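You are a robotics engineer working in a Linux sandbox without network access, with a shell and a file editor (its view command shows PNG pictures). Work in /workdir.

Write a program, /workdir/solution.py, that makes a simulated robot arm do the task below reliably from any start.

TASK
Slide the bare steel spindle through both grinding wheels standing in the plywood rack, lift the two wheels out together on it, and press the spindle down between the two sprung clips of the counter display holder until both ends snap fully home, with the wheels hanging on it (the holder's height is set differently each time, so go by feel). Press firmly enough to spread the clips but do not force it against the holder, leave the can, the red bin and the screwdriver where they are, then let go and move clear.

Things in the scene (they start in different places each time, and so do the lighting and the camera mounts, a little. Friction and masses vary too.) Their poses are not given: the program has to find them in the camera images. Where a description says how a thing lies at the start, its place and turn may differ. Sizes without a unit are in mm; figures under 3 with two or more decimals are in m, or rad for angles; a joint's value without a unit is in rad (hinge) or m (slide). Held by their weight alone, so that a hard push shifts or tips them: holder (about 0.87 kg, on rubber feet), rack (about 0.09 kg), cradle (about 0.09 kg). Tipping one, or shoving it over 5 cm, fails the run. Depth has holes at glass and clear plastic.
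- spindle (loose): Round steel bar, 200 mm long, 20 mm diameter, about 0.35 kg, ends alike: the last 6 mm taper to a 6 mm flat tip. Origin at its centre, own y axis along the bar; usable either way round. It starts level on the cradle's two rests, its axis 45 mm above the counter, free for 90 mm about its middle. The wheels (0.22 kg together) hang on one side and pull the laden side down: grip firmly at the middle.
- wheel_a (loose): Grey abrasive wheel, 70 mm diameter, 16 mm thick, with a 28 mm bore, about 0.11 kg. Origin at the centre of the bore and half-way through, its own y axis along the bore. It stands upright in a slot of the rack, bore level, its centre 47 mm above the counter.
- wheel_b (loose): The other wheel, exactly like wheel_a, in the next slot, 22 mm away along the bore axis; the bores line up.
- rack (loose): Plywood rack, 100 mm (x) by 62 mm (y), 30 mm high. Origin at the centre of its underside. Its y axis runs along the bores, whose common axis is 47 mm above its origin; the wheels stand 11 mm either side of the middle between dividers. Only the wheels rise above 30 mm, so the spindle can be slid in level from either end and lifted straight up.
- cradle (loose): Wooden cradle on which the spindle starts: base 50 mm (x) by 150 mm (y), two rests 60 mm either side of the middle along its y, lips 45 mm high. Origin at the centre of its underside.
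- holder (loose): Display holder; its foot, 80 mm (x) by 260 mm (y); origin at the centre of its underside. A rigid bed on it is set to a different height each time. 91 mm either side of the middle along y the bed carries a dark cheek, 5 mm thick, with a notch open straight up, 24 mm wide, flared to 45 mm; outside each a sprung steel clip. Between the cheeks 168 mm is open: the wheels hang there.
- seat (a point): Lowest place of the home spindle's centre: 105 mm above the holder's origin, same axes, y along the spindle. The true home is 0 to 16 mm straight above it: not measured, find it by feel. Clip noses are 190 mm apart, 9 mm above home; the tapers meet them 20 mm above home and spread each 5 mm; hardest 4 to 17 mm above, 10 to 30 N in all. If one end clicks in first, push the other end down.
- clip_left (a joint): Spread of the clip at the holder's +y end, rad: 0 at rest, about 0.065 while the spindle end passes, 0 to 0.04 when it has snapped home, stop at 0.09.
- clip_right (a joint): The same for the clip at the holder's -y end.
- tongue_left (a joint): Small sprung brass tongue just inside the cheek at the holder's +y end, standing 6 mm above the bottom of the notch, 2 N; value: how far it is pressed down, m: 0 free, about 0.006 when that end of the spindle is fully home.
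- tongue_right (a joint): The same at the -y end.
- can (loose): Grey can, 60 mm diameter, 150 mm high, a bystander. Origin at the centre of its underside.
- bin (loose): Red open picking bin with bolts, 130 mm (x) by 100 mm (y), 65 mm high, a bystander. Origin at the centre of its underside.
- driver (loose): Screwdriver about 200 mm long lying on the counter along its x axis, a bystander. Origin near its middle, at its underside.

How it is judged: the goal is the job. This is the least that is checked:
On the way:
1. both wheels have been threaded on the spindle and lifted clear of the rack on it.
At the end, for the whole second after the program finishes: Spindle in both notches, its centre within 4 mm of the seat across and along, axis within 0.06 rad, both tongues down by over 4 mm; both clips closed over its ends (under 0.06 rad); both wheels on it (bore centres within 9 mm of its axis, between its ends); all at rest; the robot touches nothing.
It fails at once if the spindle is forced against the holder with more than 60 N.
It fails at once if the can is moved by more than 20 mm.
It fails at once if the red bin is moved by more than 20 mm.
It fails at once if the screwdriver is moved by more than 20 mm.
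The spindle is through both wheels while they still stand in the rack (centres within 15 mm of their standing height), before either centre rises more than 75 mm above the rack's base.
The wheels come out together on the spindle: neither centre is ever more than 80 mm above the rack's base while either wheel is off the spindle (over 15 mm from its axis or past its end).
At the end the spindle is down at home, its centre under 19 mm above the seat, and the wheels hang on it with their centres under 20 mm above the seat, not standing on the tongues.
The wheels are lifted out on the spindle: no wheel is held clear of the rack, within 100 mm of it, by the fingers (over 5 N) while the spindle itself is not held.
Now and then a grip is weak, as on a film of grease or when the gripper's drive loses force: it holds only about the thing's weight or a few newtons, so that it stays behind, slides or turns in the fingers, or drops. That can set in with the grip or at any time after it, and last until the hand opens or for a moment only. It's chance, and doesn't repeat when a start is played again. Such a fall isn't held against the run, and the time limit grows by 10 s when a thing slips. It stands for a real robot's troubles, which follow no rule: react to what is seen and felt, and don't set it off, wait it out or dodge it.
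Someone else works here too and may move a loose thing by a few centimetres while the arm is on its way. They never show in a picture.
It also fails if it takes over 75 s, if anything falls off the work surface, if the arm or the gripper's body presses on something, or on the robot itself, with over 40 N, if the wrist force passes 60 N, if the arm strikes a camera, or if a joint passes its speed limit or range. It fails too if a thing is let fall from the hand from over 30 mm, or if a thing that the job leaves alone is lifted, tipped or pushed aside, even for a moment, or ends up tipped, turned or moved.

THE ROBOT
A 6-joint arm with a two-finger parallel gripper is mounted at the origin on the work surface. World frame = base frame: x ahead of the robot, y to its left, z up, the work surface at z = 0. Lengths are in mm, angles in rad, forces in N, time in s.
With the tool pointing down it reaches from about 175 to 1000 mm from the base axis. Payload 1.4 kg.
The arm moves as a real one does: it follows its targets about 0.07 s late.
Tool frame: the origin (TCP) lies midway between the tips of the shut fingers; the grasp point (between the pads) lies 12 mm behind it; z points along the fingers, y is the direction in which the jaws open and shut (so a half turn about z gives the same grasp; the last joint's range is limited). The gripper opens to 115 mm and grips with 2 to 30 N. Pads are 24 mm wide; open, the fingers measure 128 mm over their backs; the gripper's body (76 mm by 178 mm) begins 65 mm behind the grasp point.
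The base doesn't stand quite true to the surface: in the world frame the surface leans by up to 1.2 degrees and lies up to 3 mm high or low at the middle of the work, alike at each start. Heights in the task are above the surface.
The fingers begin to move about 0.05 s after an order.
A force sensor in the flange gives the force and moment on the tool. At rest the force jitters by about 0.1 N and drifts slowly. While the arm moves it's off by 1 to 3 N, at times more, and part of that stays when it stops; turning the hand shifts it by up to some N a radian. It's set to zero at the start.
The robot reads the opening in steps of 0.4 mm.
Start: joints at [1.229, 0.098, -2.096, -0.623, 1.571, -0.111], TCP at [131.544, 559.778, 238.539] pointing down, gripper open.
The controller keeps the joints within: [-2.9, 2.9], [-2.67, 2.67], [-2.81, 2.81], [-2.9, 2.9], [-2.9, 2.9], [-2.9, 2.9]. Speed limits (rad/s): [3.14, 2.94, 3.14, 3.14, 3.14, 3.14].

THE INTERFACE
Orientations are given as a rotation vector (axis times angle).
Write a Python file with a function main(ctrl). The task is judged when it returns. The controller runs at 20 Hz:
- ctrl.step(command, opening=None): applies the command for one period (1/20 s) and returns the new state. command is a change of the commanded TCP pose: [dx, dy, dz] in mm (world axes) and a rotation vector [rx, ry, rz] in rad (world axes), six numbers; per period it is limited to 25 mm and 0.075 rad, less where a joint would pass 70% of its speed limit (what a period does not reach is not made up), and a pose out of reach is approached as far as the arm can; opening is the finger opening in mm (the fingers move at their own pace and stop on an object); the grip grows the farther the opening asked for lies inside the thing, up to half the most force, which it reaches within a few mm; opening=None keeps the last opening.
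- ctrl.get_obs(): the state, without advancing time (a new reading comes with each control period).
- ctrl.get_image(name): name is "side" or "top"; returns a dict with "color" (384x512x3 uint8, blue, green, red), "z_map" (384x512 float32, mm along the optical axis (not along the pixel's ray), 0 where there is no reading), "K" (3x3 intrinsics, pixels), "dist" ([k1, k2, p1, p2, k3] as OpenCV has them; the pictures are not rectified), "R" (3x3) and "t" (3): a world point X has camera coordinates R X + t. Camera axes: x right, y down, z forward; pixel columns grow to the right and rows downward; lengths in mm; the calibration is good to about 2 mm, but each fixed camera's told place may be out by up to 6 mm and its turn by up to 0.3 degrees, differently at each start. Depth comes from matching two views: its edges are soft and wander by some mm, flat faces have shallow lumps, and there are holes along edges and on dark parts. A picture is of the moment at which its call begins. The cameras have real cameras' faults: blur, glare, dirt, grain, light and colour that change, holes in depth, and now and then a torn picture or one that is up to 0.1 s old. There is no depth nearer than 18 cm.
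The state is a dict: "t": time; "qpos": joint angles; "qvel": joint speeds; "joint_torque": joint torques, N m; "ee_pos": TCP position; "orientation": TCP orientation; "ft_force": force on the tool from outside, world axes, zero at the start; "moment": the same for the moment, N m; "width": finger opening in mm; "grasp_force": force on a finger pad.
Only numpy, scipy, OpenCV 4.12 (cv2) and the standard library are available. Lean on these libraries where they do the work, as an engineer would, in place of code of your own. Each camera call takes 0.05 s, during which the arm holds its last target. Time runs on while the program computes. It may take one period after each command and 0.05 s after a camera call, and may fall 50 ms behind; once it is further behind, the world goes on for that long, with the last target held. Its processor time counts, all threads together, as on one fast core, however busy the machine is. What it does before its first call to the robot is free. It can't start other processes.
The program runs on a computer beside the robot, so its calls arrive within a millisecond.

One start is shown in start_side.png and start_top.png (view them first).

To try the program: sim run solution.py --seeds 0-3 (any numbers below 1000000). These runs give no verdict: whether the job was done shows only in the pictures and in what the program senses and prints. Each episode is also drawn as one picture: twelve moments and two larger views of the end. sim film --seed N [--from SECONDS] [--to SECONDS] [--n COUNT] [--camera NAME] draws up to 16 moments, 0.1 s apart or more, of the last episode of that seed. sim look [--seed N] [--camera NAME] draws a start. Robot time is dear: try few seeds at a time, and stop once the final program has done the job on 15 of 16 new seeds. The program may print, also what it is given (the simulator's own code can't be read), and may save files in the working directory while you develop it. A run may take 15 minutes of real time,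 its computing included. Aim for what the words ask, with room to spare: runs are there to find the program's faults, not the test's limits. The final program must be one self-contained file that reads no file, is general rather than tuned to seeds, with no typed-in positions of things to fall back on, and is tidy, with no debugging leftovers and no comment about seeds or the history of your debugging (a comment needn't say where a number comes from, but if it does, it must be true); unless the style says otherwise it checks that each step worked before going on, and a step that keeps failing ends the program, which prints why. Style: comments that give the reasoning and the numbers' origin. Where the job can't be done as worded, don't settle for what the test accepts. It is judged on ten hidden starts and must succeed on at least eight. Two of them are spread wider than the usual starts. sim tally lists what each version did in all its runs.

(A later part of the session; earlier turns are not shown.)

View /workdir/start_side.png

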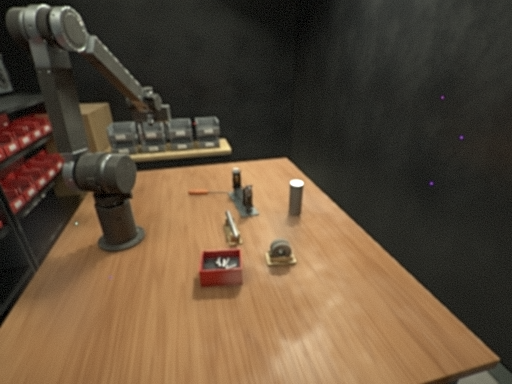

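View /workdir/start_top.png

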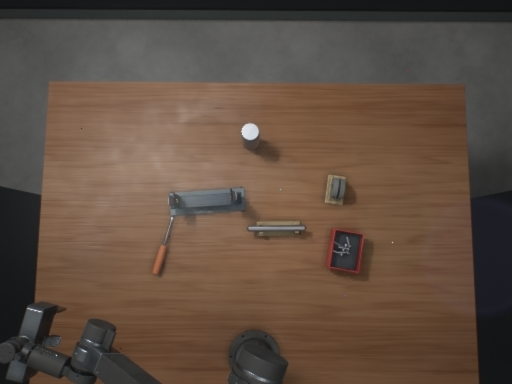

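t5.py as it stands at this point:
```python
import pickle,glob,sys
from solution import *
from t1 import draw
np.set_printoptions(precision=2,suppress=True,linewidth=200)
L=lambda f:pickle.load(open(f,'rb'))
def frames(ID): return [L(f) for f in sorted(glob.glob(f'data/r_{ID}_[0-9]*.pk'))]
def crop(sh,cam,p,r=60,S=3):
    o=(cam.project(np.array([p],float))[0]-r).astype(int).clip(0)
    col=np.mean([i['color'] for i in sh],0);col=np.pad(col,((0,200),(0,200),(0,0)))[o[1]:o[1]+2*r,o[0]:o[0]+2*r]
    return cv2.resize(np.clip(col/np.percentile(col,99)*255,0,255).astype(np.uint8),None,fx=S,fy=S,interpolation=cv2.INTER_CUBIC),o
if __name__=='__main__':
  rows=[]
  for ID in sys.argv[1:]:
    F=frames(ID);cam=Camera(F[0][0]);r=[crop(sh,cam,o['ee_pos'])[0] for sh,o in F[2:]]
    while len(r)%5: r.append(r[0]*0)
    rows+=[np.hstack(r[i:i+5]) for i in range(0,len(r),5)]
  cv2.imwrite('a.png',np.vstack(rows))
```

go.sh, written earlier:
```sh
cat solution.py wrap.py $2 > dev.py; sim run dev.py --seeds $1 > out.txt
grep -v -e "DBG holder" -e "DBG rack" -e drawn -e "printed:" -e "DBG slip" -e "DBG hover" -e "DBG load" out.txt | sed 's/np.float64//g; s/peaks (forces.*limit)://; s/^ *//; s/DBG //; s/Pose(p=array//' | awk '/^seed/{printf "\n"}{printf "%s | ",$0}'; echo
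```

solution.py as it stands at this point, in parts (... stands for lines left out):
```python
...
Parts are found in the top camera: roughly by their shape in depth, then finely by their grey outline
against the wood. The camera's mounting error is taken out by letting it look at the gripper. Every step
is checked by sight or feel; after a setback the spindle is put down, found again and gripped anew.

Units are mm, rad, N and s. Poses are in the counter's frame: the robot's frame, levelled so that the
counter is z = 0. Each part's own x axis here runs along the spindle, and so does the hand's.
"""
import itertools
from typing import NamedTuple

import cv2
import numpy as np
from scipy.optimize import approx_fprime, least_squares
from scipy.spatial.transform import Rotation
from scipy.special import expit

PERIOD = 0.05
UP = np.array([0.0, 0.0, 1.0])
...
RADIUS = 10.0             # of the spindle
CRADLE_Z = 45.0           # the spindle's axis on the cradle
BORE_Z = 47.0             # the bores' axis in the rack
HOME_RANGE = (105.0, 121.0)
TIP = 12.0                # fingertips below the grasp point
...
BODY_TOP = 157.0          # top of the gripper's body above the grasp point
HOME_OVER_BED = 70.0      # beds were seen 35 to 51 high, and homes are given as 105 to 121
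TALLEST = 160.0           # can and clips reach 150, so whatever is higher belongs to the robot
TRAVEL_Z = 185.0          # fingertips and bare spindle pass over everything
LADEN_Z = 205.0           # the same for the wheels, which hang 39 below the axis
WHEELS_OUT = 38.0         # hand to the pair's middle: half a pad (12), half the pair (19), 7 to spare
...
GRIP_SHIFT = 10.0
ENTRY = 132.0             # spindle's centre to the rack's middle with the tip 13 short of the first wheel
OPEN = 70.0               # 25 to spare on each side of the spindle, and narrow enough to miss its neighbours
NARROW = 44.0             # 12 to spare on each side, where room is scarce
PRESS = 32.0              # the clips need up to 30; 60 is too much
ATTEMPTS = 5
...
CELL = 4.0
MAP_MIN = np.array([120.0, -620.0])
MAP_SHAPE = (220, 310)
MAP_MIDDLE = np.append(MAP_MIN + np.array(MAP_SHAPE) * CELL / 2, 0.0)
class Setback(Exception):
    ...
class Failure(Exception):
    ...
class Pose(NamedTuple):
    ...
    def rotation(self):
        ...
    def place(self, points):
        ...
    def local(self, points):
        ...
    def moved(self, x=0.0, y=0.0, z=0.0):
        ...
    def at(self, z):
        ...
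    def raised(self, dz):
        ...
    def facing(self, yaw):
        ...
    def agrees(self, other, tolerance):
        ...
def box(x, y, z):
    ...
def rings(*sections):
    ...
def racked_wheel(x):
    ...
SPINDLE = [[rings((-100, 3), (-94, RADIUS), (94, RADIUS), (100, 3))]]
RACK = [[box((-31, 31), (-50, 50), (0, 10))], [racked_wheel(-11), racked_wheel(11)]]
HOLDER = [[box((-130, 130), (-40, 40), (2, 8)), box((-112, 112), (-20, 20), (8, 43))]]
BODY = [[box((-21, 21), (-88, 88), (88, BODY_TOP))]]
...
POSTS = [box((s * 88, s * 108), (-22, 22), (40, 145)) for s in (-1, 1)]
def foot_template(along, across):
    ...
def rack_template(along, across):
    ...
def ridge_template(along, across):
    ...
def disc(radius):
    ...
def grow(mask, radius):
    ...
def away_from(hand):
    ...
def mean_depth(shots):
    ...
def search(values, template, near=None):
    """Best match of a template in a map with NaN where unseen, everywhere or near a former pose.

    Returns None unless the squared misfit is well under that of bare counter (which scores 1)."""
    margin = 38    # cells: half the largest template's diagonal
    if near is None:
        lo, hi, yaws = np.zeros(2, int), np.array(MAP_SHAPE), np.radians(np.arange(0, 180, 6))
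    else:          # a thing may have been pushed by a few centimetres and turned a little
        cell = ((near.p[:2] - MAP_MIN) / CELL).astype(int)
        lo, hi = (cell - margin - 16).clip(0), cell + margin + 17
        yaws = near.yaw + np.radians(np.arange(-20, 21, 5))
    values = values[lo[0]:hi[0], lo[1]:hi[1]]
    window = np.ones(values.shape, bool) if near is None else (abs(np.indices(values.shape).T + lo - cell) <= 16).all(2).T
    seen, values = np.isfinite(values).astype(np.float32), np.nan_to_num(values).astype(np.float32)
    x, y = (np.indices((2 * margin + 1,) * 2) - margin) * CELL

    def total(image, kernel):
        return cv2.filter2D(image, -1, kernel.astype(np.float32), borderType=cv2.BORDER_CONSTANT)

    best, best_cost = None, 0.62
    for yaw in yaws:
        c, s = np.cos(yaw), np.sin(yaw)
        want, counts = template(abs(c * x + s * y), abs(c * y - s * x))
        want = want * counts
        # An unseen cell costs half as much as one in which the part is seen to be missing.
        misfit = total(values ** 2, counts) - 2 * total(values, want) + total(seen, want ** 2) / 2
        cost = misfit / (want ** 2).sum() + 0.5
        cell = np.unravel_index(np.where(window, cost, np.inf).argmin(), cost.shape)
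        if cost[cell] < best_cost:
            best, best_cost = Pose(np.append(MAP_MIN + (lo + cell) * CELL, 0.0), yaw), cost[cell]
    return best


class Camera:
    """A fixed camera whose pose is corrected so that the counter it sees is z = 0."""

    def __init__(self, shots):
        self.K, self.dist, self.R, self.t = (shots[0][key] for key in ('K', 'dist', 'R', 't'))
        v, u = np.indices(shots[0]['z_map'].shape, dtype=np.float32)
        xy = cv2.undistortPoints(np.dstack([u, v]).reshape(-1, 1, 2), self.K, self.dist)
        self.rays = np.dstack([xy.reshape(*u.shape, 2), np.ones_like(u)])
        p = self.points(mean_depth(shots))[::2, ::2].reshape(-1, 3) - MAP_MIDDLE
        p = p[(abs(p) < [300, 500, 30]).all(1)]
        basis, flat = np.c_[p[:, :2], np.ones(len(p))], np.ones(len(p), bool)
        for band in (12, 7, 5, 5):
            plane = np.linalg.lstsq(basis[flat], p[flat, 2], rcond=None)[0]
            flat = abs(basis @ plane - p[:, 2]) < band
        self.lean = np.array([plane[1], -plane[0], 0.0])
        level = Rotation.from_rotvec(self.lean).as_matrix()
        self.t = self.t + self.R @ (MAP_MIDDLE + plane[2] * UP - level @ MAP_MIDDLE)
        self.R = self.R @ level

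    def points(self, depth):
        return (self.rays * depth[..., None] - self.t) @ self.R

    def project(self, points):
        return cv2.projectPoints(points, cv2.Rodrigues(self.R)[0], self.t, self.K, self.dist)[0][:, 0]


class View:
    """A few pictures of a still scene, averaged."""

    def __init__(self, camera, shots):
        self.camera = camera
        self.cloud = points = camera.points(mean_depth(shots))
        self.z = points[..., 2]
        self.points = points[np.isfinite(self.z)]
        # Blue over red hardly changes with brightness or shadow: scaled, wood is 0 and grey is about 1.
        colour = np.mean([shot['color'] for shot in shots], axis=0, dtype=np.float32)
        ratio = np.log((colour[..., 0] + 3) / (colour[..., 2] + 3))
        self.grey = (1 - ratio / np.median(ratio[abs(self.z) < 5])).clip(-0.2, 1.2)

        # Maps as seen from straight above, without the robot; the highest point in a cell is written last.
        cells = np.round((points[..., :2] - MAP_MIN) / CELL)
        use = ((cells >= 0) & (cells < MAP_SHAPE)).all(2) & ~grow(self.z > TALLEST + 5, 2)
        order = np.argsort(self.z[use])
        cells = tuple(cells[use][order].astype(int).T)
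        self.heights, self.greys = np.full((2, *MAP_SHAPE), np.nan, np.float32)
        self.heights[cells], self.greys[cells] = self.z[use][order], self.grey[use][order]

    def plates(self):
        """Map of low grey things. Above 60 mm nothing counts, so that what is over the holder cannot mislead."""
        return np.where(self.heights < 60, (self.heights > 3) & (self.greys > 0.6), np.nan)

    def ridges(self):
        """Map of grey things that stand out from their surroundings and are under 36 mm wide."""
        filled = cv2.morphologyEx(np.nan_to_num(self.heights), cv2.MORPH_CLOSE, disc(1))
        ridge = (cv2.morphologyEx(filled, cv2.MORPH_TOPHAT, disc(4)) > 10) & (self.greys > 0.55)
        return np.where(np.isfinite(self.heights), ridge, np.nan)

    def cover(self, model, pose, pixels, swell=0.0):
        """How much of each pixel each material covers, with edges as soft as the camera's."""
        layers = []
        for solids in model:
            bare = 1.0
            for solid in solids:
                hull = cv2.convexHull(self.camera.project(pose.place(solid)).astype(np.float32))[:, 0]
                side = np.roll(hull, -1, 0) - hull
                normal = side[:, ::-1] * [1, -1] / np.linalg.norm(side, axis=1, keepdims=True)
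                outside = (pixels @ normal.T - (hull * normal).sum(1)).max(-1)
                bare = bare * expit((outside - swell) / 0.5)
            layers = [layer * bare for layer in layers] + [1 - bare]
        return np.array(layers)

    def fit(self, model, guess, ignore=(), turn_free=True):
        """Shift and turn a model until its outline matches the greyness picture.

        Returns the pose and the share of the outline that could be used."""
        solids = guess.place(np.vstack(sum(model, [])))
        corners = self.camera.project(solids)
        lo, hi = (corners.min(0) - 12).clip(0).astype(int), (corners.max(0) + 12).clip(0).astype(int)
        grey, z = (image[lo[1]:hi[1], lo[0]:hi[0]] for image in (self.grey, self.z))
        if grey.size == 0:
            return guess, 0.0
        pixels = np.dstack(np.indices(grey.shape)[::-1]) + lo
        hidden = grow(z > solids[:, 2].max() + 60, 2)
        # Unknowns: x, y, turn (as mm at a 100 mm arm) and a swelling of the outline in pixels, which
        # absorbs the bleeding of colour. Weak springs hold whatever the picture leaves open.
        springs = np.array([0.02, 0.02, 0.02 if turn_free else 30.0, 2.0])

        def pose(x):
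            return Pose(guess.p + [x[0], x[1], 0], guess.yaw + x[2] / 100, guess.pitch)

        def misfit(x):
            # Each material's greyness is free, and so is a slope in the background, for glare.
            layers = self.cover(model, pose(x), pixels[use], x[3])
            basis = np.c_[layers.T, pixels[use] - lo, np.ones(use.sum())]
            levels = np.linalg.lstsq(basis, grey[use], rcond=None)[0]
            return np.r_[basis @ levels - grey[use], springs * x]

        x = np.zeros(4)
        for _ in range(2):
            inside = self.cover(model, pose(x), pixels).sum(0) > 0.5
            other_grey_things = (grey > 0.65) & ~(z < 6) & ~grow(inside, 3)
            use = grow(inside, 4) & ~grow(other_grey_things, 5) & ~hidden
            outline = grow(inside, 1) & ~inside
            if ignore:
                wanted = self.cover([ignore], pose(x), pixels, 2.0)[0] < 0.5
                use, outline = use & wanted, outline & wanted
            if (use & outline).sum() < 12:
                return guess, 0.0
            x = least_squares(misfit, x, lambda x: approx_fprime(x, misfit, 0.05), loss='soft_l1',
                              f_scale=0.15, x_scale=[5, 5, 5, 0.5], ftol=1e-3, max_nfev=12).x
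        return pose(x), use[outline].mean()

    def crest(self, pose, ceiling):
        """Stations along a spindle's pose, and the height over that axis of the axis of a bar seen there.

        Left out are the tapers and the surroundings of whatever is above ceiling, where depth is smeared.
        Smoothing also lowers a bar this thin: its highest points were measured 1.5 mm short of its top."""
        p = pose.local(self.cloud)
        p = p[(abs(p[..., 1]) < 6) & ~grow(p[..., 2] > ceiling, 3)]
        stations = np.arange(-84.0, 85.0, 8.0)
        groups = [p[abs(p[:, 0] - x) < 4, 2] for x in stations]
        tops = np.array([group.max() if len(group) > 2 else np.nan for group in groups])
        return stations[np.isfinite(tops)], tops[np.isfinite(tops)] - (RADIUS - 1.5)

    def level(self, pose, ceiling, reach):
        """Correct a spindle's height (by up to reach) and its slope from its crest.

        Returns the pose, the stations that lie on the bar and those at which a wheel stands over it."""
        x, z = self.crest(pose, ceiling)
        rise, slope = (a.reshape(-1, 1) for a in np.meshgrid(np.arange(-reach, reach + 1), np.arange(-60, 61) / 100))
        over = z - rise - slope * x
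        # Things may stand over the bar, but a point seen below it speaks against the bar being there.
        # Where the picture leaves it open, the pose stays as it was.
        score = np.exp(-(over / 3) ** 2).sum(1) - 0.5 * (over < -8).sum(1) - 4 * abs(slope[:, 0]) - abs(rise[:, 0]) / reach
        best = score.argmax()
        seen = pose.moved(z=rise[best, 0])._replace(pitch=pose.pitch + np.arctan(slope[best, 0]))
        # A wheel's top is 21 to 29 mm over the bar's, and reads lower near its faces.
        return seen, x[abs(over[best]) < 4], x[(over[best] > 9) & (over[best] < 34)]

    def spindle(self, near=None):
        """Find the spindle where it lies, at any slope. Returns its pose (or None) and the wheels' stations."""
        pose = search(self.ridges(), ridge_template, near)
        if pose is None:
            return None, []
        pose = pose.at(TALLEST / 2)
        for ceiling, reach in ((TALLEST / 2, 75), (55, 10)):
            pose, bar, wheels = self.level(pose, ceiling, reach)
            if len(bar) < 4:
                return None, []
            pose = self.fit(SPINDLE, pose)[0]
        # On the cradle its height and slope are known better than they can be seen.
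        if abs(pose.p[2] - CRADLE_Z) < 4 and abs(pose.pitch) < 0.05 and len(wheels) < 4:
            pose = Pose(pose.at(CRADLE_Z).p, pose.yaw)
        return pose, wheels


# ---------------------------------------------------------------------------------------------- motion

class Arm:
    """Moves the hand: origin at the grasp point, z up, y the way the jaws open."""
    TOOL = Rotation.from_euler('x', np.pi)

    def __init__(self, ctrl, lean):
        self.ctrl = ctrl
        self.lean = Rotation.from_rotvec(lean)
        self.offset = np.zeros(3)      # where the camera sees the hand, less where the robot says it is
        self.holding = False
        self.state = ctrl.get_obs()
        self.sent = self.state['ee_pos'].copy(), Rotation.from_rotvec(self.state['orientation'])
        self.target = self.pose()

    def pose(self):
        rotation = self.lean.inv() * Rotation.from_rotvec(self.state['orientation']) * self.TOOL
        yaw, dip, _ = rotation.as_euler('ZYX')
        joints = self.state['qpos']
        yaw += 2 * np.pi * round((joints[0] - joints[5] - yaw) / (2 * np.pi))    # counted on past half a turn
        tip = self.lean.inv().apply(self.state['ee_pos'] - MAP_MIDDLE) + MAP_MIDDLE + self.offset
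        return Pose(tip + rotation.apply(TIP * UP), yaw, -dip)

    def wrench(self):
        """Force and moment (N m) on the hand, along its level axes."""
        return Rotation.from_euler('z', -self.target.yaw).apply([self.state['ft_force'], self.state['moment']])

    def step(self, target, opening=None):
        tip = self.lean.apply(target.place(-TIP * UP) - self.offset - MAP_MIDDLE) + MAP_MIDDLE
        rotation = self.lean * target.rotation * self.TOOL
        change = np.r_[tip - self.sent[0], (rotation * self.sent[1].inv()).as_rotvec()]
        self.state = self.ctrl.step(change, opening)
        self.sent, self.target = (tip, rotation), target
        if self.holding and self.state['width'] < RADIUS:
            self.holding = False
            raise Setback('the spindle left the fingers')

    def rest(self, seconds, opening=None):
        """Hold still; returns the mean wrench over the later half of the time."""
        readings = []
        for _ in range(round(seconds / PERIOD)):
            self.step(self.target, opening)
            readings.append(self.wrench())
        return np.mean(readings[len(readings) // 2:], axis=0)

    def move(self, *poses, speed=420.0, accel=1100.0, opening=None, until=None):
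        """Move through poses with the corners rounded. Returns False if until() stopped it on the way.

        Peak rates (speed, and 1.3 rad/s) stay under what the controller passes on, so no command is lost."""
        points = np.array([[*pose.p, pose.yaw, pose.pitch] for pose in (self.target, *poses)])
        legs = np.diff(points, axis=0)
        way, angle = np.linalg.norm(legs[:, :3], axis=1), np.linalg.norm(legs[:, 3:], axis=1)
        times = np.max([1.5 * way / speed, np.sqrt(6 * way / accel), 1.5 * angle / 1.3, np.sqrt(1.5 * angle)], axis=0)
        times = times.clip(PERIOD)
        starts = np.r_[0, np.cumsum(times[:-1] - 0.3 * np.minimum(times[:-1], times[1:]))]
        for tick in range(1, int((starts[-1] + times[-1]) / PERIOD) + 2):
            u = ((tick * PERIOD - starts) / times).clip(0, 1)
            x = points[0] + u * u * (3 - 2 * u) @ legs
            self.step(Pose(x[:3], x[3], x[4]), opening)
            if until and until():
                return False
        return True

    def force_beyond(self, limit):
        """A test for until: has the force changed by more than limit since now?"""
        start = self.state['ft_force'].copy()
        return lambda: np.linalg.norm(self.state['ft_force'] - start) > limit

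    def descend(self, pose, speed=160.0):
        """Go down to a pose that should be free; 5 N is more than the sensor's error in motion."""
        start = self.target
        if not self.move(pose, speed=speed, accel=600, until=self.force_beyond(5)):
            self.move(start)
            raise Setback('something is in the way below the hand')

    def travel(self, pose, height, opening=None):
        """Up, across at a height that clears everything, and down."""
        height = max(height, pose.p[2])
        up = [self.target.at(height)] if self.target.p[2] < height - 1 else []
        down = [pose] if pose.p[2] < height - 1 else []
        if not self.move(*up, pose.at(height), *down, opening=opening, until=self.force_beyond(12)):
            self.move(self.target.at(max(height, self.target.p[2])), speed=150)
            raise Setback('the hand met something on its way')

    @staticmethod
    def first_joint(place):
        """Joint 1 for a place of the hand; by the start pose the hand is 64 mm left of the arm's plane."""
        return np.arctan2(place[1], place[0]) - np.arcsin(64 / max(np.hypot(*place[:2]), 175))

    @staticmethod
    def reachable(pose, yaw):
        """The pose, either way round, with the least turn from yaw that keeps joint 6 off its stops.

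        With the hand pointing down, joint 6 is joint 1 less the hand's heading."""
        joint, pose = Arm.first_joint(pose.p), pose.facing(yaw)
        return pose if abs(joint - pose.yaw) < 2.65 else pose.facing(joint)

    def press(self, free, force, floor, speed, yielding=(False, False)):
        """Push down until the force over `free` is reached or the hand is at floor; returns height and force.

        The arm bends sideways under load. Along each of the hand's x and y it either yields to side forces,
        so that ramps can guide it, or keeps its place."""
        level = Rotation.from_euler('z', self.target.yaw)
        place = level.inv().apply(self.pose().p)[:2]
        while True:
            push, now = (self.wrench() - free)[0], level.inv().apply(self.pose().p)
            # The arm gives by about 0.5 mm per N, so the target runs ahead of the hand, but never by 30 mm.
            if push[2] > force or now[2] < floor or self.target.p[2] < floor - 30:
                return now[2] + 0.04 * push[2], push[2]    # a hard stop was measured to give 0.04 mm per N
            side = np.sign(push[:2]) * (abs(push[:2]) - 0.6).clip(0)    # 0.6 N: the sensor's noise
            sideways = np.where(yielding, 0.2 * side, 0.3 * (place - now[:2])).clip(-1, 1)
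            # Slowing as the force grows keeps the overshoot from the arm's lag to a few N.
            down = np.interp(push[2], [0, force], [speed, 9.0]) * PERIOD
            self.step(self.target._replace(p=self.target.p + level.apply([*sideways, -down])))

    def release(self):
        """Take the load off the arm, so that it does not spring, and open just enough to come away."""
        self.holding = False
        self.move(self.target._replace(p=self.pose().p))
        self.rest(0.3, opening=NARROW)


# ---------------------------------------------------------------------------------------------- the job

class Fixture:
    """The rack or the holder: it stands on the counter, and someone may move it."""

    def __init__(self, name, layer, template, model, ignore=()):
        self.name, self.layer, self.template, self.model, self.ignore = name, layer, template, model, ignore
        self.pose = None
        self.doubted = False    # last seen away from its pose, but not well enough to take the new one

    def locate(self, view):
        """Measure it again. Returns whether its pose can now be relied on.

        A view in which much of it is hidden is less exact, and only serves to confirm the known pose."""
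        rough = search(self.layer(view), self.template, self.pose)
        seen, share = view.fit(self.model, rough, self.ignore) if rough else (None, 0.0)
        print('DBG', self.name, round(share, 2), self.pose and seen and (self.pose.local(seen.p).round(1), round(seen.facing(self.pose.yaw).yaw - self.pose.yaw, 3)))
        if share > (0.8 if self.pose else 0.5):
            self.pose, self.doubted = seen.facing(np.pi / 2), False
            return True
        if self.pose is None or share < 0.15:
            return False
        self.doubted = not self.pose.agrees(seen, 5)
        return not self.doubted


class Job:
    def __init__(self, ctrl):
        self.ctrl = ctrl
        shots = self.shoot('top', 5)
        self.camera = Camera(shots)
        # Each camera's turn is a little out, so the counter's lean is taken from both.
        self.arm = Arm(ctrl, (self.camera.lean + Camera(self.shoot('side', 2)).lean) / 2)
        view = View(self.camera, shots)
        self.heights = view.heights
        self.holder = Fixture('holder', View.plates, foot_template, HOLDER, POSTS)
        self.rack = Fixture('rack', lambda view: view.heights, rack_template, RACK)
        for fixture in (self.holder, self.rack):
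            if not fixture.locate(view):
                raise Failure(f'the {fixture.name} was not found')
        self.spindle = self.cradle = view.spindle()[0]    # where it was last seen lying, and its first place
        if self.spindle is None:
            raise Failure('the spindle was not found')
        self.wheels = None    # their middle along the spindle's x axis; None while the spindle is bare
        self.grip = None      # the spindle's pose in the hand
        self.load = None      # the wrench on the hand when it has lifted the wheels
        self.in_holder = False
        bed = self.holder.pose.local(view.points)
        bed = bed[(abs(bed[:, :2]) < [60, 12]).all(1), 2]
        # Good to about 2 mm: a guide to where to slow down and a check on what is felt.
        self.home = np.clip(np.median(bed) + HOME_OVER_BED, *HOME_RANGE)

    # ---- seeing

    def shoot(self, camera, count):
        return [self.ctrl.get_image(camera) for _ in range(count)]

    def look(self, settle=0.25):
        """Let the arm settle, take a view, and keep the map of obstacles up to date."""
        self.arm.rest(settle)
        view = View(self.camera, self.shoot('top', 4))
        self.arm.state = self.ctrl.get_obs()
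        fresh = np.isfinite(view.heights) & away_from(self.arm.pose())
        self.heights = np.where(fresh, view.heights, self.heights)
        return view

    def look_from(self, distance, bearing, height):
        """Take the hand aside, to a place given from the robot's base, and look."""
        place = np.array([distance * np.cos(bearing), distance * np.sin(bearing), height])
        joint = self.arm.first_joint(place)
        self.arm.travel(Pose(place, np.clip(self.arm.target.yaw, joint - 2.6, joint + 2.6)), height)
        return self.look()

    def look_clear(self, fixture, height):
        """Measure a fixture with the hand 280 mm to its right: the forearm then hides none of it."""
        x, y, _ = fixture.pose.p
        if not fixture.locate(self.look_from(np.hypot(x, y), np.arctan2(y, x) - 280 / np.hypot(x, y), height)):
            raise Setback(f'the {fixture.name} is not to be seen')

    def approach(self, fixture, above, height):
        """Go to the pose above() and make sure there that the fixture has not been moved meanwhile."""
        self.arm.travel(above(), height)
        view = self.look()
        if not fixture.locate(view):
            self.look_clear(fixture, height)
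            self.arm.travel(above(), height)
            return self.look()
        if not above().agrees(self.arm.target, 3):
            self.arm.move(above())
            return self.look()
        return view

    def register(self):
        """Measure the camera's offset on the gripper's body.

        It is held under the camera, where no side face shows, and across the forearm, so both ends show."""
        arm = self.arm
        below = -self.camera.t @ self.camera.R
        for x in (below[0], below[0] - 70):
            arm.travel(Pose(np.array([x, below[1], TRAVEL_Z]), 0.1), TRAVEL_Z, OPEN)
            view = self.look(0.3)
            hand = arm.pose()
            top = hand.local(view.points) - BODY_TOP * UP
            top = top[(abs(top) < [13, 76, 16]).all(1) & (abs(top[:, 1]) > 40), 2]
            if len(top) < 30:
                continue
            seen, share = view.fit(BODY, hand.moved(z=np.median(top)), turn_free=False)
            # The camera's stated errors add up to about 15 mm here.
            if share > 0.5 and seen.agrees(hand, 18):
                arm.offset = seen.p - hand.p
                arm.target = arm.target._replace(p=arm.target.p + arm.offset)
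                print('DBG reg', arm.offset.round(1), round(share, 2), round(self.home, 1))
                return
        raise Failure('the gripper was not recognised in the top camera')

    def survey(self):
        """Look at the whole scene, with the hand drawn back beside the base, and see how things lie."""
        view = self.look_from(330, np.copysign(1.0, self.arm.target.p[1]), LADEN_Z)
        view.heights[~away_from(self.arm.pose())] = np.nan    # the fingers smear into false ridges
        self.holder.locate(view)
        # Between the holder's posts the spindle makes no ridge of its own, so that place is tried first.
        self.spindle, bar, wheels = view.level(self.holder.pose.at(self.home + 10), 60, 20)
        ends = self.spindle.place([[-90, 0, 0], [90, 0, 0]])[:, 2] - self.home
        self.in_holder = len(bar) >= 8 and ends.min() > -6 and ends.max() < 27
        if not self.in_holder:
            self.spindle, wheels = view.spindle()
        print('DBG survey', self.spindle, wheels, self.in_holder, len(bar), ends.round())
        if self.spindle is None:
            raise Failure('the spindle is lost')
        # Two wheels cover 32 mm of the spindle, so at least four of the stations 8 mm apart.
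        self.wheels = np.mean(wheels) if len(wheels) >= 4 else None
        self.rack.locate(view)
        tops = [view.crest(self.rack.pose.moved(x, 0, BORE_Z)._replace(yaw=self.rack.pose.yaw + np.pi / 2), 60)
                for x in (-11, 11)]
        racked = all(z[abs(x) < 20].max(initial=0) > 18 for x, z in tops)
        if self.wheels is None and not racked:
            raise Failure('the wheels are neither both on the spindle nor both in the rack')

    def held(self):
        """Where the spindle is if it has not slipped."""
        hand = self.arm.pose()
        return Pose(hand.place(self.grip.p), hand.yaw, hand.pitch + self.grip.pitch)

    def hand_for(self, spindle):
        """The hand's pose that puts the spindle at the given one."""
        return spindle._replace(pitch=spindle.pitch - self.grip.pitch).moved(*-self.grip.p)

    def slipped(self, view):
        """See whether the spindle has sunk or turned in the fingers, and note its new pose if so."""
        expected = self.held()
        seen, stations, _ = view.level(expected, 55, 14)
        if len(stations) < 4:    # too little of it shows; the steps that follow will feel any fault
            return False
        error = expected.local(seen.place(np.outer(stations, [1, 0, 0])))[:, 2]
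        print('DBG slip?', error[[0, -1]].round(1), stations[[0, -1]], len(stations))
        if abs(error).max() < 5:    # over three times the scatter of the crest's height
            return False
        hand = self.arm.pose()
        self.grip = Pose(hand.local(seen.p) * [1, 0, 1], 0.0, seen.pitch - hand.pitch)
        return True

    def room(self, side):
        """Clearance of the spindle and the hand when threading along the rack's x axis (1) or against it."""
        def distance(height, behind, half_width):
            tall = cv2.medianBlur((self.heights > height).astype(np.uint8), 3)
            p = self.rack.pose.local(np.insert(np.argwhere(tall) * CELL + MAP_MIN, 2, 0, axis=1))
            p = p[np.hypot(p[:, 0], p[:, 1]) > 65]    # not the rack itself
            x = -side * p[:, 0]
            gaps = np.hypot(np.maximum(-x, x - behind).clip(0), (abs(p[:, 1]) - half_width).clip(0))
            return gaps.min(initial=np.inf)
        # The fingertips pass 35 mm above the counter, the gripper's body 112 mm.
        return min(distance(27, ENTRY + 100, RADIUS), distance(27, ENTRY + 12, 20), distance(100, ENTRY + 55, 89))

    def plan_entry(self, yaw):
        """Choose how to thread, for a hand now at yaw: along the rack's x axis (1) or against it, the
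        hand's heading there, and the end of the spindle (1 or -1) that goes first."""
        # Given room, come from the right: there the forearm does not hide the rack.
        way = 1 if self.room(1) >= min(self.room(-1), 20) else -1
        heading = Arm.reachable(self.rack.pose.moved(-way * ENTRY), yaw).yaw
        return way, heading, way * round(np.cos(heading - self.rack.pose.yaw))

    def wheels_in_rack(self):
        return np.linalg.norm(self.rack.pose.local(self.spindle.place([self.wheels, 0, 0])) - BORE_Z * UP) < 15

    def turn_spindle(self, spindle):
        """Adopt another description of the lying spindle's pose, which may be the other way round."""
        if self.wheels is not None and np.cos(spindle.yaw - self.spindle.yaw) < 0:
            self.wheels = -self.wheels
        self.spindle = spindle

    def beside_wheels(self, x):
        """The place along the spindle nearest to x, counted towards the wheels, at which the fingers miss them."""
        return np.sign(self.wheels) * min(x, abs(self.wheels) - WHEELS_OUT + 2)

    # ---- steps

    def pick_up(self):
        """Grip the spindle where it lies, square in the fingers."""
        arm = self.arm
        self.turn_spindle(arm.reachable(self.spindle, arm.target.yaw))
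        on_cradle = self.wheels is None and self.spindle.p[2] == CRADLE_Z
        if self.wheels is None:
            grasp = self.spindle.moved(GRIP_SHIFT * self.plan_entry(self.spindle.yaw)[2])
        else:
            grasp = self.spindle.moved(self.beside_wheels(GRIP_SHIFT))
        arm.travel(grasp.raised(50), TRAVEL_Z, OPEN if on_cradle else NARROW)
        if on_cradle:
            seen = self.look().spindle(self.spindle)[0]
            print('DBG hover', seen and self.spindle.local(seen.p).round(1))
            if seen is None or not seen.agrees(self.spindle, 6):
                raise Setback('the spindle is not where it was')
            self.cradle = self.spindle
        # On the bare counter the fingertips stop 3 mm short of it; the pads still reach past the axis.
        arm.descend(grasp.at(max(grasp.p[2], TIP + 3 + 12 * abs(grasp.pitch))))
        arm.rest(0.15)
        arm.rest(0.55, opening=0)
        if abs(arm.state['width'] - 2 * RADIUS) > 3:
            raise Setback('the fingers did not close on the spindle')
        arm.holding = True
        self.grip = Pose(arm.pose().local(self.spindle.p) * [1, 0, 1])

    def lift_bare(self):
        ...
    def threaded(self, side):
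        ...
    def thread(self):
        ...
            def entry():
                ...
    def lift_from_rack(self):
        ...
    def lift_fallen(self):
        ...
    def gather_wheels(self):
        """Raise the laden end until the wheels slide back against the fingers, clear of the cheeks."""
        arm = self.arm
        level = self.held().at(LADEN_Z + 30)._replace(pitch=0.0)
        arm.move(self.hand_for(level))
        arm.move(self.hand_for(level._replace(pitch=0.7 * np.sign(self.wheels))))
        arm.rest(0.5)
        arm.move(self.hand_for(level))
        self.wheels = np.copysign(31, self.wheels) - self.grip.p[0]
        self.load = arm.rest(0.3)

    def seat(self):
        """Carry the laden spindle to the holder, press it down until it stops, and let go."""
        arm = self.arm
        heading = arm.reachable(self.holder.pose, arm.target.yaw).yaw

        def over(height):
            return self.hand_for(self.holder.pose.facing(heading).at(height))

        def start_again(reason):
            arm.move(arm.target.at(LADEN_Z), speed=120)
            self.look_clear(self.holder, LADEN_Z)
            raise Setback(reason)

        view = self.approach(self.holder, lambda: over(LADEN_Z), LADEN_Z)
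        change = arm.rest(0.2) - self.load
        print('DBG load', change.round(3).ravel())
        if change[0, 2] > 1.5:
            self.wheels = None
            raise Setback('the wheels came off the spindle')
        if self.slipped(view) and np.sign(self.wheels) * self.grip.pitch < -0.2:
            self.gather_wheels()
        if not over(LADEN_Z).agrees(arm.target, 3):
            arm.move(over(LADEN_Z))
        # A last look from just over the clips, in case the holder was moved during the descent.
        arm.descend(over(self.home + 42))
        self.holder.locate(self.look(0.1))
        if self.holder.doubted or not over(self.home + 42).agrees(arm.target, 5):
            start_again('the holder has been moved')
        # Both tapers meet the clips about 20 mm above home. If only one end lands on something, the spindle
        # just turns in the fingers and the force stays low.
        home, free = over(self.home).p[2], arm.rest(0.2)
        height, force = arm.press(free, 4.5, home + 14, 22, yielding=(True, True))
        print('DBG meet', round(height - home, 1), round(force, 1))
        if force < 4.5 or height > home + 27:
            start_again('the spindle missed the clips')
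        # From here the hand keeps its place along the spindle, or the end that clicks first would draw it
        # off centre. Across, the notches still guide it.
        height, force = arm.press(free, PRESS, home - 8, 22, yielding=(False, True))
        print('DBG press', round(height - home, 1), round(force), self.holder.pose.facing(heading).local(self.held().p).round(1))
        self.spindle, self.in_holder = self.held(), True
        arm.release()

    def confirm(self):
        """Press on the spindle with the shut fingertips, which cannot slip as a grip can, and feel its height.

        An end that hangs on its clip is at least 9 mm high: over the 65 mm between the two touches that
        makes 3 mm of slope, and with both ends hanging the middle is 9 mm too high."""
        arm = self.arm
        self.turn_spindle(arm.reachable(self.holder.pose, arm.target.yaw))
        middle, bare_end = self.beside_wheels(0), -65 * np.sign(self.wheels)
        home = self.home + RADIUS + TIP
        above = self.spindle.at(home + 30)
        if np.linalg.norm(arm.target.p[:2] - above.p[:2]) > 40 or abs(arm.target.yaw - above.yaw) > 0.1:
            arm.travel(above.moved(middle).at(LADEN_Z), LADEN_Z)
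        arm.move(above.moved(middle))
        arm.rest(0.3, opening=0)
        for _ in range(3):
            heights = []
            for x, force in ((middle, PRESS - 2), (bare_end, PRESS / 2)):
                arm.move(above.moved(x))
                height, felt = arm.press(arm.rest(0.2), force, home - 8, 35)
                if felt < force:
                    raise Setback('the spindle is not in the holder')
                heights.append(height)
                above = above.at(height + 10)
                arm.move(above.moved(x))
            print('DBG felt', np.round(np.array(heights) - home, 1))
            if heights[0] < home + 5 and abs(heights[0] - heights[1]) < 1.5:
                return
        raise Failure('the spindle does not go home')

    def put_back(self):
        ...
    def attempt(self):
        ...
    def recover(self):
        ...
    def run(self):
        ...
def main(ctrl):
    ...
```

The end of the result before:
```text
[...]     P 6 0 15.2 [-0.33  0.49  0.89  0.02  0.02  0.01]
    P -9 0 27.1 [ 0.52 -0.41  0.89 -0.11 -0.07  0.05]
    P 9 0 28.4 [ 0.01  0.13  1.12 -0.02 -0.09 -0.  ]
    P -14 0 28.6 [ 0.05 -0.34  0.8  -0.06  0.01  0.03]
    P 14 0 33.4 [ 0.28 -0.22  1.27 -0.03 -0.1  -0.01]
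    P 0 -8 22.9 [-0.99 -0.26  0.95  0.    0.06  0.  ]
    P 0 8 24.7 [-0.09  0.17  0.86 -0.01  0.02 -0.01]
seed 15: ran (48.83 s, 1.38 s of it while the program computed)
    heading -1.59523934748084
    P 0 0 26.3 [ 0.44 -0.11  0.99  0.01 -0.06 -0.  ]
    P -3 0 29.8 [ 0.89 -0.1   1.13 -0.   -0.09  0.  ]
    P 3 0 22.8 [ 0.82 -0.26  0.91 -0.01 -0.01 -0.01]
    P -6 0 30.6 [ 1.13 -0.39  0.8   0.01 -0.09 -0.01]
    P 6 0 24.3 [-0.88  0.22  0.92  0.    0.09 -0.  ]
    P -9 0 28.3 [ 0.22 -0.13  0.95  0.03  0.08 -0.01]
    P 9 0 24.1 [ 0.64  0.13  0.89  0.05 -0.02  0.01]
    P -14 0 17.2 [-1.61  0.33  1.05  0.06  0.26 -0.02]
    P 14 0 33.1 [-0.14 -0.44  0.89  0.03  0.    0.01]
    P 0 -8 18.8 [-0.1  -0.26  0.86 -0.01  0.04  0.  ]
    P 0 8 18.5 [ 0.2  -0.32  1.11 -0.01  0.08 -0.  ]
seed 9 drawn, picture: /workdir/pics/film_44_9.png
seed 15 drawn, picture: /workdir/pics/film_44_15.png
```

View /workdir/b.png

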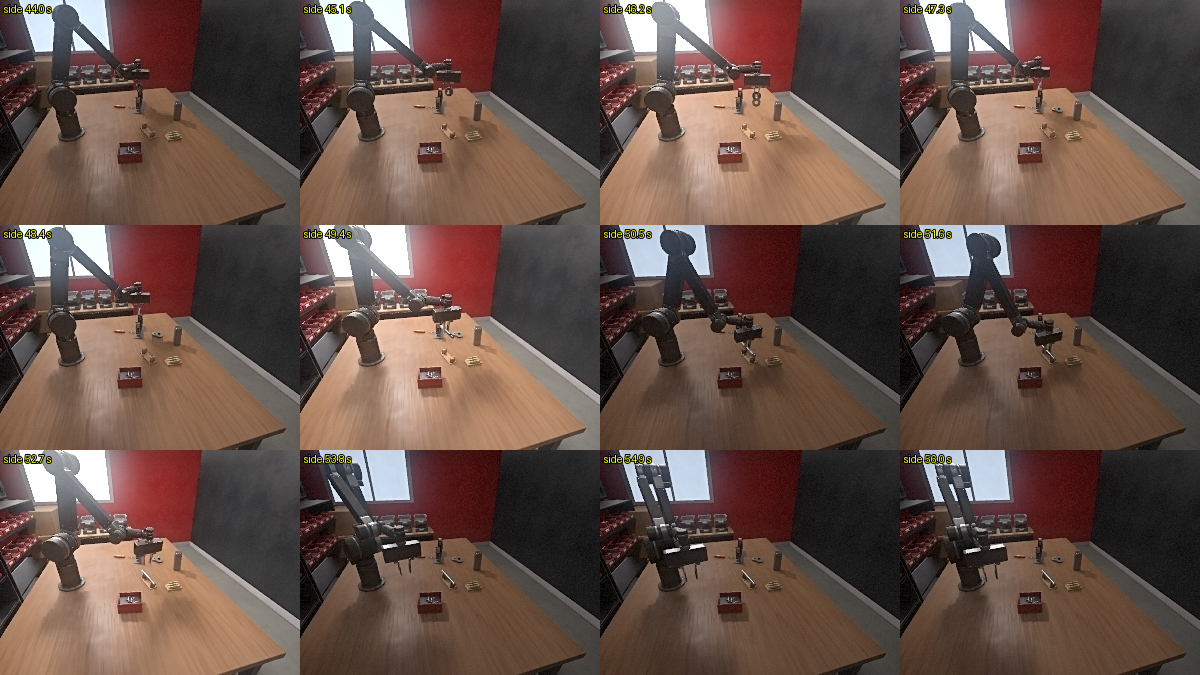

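```bash
cd /workdir; python3 - <<'E'
exec(open('edit.py').read())
rep('''        # An unseen cell costs half as much as one in which the part is seen to be missing.
        misfit = total(values ** 2, counts) - 2 * total(values, want) + total(seen, want ** 2) / 2
        cost = misfit / (want ** 2).sum() + 0.5
''','''        misfit = total(values ** 2, counts) - 2 * total(values, want) + (1 - unseen_cost) * total(seen, want ** 2)
        cost = misfit / (want ** 2).sum() + unseen_cost
''')
rep('''    best, best_cost = None, 0.62
''','''    # The hand may hide much of a part near its former pose; elsewhere a hidden area must never pass for it.
    unseen_cost = 0.5 if near else 0.8
    best, best_cost = None, 0.68
''')
rep('''        ridge = (cv2.morphologyEx(filled, cv2.MORPH_TOPHAT, disc(4)) > 10) & (self.greys > 0.55)
        return np.where(np.isfinite(self.heights), ridge, np.nan)
''','''        broad, grey = cv2.morphologyEx(filled, cv2.MORPH_OPEN, disc(4)), self.greys > 0.55
        ridge = (filled - broad > 10) & grey
        # Something broad, grey and as tall as a wheel may have the spindle running through it.
        return np.where(np.isfinite(self.heights) & ~((filled > 52) & (broad > 30) & grey & ~ridge), ridge, np.nan)
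''') if 0 else None
rep('''            if len(bar) < 4:
                return None, []
''','''            if len(bar) < (4 if near else 8) or pose.p[2] < RADIUS / 2:
                return None, []
''')
span("    def slipped(","    def room(",'''    def slipped(self, view):
        """See whether the spindle has sunk or turned in the fingers, and note its new pose if so."""
        expected = self.held()
        x, z = view.crest(expected, 55)
        ends = [z[side * x > 50] for side in (-1, 1) if self.wheels is None or side * self.wheels < 0]
        print('DBG slip?', [np.median(e).round(1) for e in ends if len(e)])
        # A well-held spindle reads up to 5 mm out. Lesser slips, and hidden ones, are left to the sense of touch.
        if all(abs(np.median(end)) < 6 for end in ends if len(end) >= 3):
            return False
        seen, bar, _ = view.level(expected, 55, 14)
        if len(bar) >= 3:
            hand = self.arm.pose()
            self.grip = Pose(hand.local(seen.p) * [1, 0, 1], 0.0, seen.pitch - hand.pitch)
        return True

''')
rep('''        self.arm.travel(Pose(place, np.clip(self.arm.target.yaw, joint - 2.6, joint + 2.6)), height)
''','''        pitch = -self.grip.pitch if self.arm.holding else 0.0
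        self.arm.travel(Pose(place, np.clip(self.arm.target.yaw, joint - 2.6, joint + 2.6), pitch), height)
''')
span("    def beside_wheels(","    # ---- steps",'''    def beside_wheels(self, x, gap):
        """The place along the spindle nearest to x, counted towards the wheels, that is gap from their middle."""
        return np.sign(self.wheels) * min(x, abs(self.wheels) - gap)

''')
rep("grasp = self.spindle.moved(self.beside_wheels(GRIP_SHIFT))","# A fallen spindle slopes, which brings the fingertips down beside the rack: they need more room.\n            grasp = self.spindle.moved(self.beside_wheels(GRIP_SHIFT, WHEELS_OUT + 12 * self.wheels_in_rack()))")
rep("self.beside_wheels(0),","self.beside_wheels(0, WHEELS_OUT),")
span("    def press(","    def release(",'''    def press(self, free, force, floor, speed, yielding=(False, False)):
        """Push down until the force over `free` is reached or the hand is at floor; returns height and force.

        The arm bends sideways under load. Along each of the hand's x and y it either yields to side forces,
        so that ramps can guide it, or keeps its place."""
        level = Rotation.from_euler('z', self.target.yaw)
        place = level.inv().apply(self.pose().p)[:2]
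        recent = deque([np.zeros(3)] * 3, maxlen=3)
        while True:
            push, now = (self.wrench() - free)[0], level.inv().apply(self.pose().p)
            # The arm gives by about 0.5 mm per N, so the target runs ahead of the hand, but never by 30 mm.
            if push[2] > force or now[2] < floor or self.target.p[2] < floor - 30:
                return now[2] + 0.04 * push[2], push[2]    # a hard stop was measured to give 0.04 mm per N
            recent.append(push)
            side = np.mean(recent, axis=0)[:2]
            side -= side.clip(-0.3, 0.3)    # the noise left in the mean of three readings
            sideways = np.where(yielding, [0.35, 0.17] * side, 0.3 * (place - now[:2])).clip(-0.8, 0.8)
            # Slowing as the force grows keeps the overshoot from the arm's lag to a few N.
            down = np.interp(push[2], [0, force], [speed, 9.0]) * PERIOD
            # About 1 N on one end turns the spindle in the fingers, so a ramp must be given time to act.
            if yielding[0]:
                down *= np.interp(abs(side[0]), [0, 0.3], [1, 0.15])
            self.step(self.target._replace(p=self.target.p + level.apply([*sideways, -down])))

''')
rep("import itertools\n","import itertools\nfrom collections import deque\n")
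rep('''            arm.move(arm.target.at(LADEN_Z), speed=120)
            self.look_clear''','''            arm.move(arm.target.at(LADEN_Z), speed=120)
            self.keep_level(self.look())
            self.look_clear''')
rep('''        if self.slipped(view) and np.sign(self.wheels) * self.grip.pitch < -0.2:
            self.gather_wheels()
''','''        self.keep_level(view)
''')
rep('''    def seat(self):''','''    def keep_level(self, view):
        """If the laden spindle has turned in the fingers, turn the hand to level it before the wheels slide."""
        if self.slipped(view):
            spindle = self.held()
            print('DBG tilt', spindle.pitch, self.grip)
            self.arm.move(self.hand_for(spindle._replace(pitch=0.0)))
            self.load = self.arm.rest(0.3)    # turning the hand shifts the sensor's zero
            if np.sign(self.wheels) * spindle.pitch < -0.2:
                self.gather_wheels()

    def seat(self):''')
rep('''        home, free = over(self.home).p[2], arm.rest(0.2)
''','''        arm.move(over(self.home + 35), speed=60)
        home, free = over(self.home).p[2], arm.rest(0.5)
''')
rep("arm.press(free, 4.5, home + 14, 22, yielding=(True, True))","arm.press(free, 4, home + 15, 12, yielding=(True, True))")
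rep("if force < 4.5 or height > home + 27:","if force < 4 or height > home + 27:")
rep("print('DBG meet', round(height - home, 1), round(force, 1))","print('DBG meet', round(height - home, 1), round(force, 1), self.holder.pose.facing(heading).local(self.held().p).round(1))")
rep("self.holder.pose.facing(heading).local(self.held().p).round(1))\n        self.spindle, self.in","self.holder.pose.facing(heading).local(self.held().p).round(1))\n        _centre(self)  # DBG\n        self.spindle, self.in")
rep("0.7 * np.sign","0.6 * np.sign")
s+="\n\ndef _centre(self): pass  # DBG\n"
save()
E
cat > t8.py <<'E'
from t5 import *
import solution
for ID,k in ((234083,7),(234083,8),(234083,9)):
    F=frames(ID);cam=Camera(F[0][0]);print(View(cam,F[k][0]).spindle())
E
python3 t8.py
cat > centre.py <<'E'

def _centre(self):
    arm=self.arm;arm.move(arm.target._replace(p=arm.pose().p+[0,0,-1]));free=arm.rest(.4);T=arm.target;p0=arm.pose();out=[]
    for a,b in((0,4.5),(4.5,-4.5),(-4.5,0)):
        for x in np.linspace(a,b,int(abs(a-b)*3.5)):
            arm.step(T.moved(x));out.append((p0.local(arm.pose().p)[0],(arm.wrench()-free)[1,1]/-.18))
    print('DBG sweep',' '.join('%.1f:%.1f'%o for o in out[::3]))
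E
bash go.sh 9,15,19,21 centre.py
```

```text
(Pose(p=array([590.15, 261.38,  37.16]), yaw=np.float64(1.3521404551854537), pitch=np.float64(0.2822574219814911)), array([36., 44., 52., 60., 68., 76.]))
(Pose(p=array([590.15, 261.45,  37.1 ]), yaw=np.float64(1.3501195156882781), pitch=np.float64(0.26371183446226615)), array([36., 44., 52., 60., 68., 76.]))
(Pose(p=array([590.31, 261.62,  36.1 ]), yaw=np.float64(1.3502426589915133), pitch=np.float64(0.2643677252399312)), array([36., 44., 52., 60., 68., 76.]))

seed 9: ran (54.7 s, 2.3 s of it while the program computed) | {'wrist_N': 30.19, 'joint_speed': 0.39}; upsets: ['holder was moved 22 mm at 31.7 s'] | ID 410152 | reg [4.3 4.9 2.9] 0.8 116.7 | Setback: the spindle slipped as it was lifted 9.3667 | survey ([ 511.88638613, -107.1031218 ,   45.        ]), yaw=(1.788960809737586), pitch=0.0) [] False 1 [ 36. -18.] | room 21 8 1 -1 [ 9.9 -0.  -1.1] | wheels -47.89716049910239 [-0.479 -0.035 -2.067  0.    -0.063  0.005] | meet 19.0 4.1 [ -5.5   0.2 135.6] | press 0.4 33 [ -6.3   0.8 115.7] | sweep -0.0:0.0 0.0:-1.7 0.3:-5.3 1.0:-6.2 1.8:-7.3 2.7:-7.5 2.9:-7.1 2.8:-5.5 2.6:-1.9 2.0:-1.2 1.2:-0.4 0.5:0.6 -0.2:1.5 -1.0:2.3 -1.8:2.9 -2.5:3.8 -2.9:3.6 -2.8:2.5 -2.7:-1.9 -2.3:-3.8 -1.5:-4.6 | felt [-1.1 -1. ] | survey ([538.25243702, 300.82765628, 118.72654554]), yaw=(1.279964335258681), pitch=(0.0)) [28. 36. 44. 52. 60. 68.] True 15 [2. 2.] | Done: the spindle is home with both wheels on it. | 
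seed 15: ran (38.04 s, 1.59 s of it while the program computed) | {'wrist_N': 31.2, 'joint_speed': 0.55} | ID 410154 | reg [-0.7  0.7  2.9] 0.7 114.0 | room 81 258 1 -1 [10.  -0.  -1.4] | wheels -47.971101614318854 [-0.346  0.077 -2.174 -0.    -0.088  0.009] | meet 22.8 4.4 [  1.9   0.2 136.6] | press 4.1 32 [  2.4   1.7 116.9] | sweep -0.0:0.4 0.0:0.0 0.2:-2.1 0.7:-2.9 1.4:-3.5 2.1:-4.0 2.3:-3.8 2.2:-2.5 2.1:-0.4 2.0:1.2 1.4:1.9 0.8:2.4 0.1:2.7 -0.7:3.1 -1.3:3.9 -1.9:4.7 -2.2:4.4 -2.2:3.7 -2.1:1.5 -2.0:-0.4 -1.4:-1.1 | felt [0.3 0.2] | survey ([ 644.84816291, -155.54219961,  114.95543925]), yaw=(1.5504307597612614), pitch=(0.0)) [28. 36. 44. 52. 60. 68.] True 16 [1. 1.] | Done: the spindle is home with both wheels on it. | 
seed 19: ran (55.59 s, 2.34 s of it while the program computed) | {'wrist_N': 32.28, 'joint_speed': 0.37} | ID 410902 | reg [3.6 4.9 2.4] 0.7 110.2 | Setback: the spindle left the fingers 8.4667 | survey ([449.66539362,  34.50511593,  45.        ]), yaw=(1.429895200319152), pitch=0.0) [] False 0 [10. 10.] | room 70 218 1 1 [-10.1   0.   -1.3] | wheels 48.12338540411969 [ 5.520e-01 -4.180e-01 -2.566e+00  2.000e-03  1.420e-01 -5.000e-03] | meet 14.7 3.1 [ -0.5  -0.4 124.8] | tilt 0.09086356477615803 ([-10.1233854 ,   0.        ,  -2.26388312]), yaw=0.0, pitch=(0.08975817418995052)) | Setback: the spindle missed the clips 35.8917 | meet 21.9 4.8 [ -1.8  -0.4 131.9] | press 2.9 34 [ -3.4  -1.1 111.9] | sweep -0.0:-0.0 0.0:-0.9 0.1:-3.8 0.2:-6.9 0.3:-9.4 0.8:-10.2 0.9:-10.1 0.8:-8.1 0.8:-5.5 0.7:-2.6 0.6:0.1 0.2:0.8 -0.5:0.9 -1.2:0.9 -1.9:1.2 -2.6:1.8 -3.3:-3.1 -3.4:-2.8 -3.3:-6.1 -3.0:-10.9 -2.7:-14.4 | felt [-2.  -0.9] | survey ([ 514.69612276, -230.10349481,  110.23948871]), yaw=(1.4616097372635237), pitch=(-0.009999666686665238)) [20. 28. 36. 44. 52. 60.] True 16 [ 1. -1.] | Done: the spindle is home with both wheels on it. | 
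seed 21: ran (37.61 s, 1.61 s of it while the program computed) | {'wrist_N': 34.04, 'joint_speed': 0.45} | ID 501134 | reg [7.2 5.7 3.6] 0.69 114.8 | room 137 14 1 1 [-10.    0.   -1.2] | wheels 48.04632257304323 [ 0.34  -0.516 -2.1    0.017  0.099  0.005] | meet 19.3 4.4 [  2.9  -0.2 133.9] | press 0.5 32 [  1.9   0.3 114.1] | sweep 0.0:0.1 0.0:-0.1 0.1:-2.5 0.3:-3.9 1.0:-4.4 1.7:-5.0 1.8:-4.8 1.8:-3.5 1.7:-1.5 1.5:0.2 1.0:0.9 0.5:1.9 -0.2:2.3 -0.8:3.0 -1.5:3.5 -2.2:4.1 -2.5:3.9 -2.5:3.1 -2.4:1.1 -2.3:-1.1 -2.0:-2.5 | felt [0.4 0.4] | survey ([655.50050022, 230.41519638, 115.8033039 ]), yaw=(1.8512717895974398), pitch=(0.009999666686665238)) [28. 36. 44. 52. 60. 68.] True 16 [0. 2.] | Done: the spindle is home with both wheels on it. | 4 run |
```

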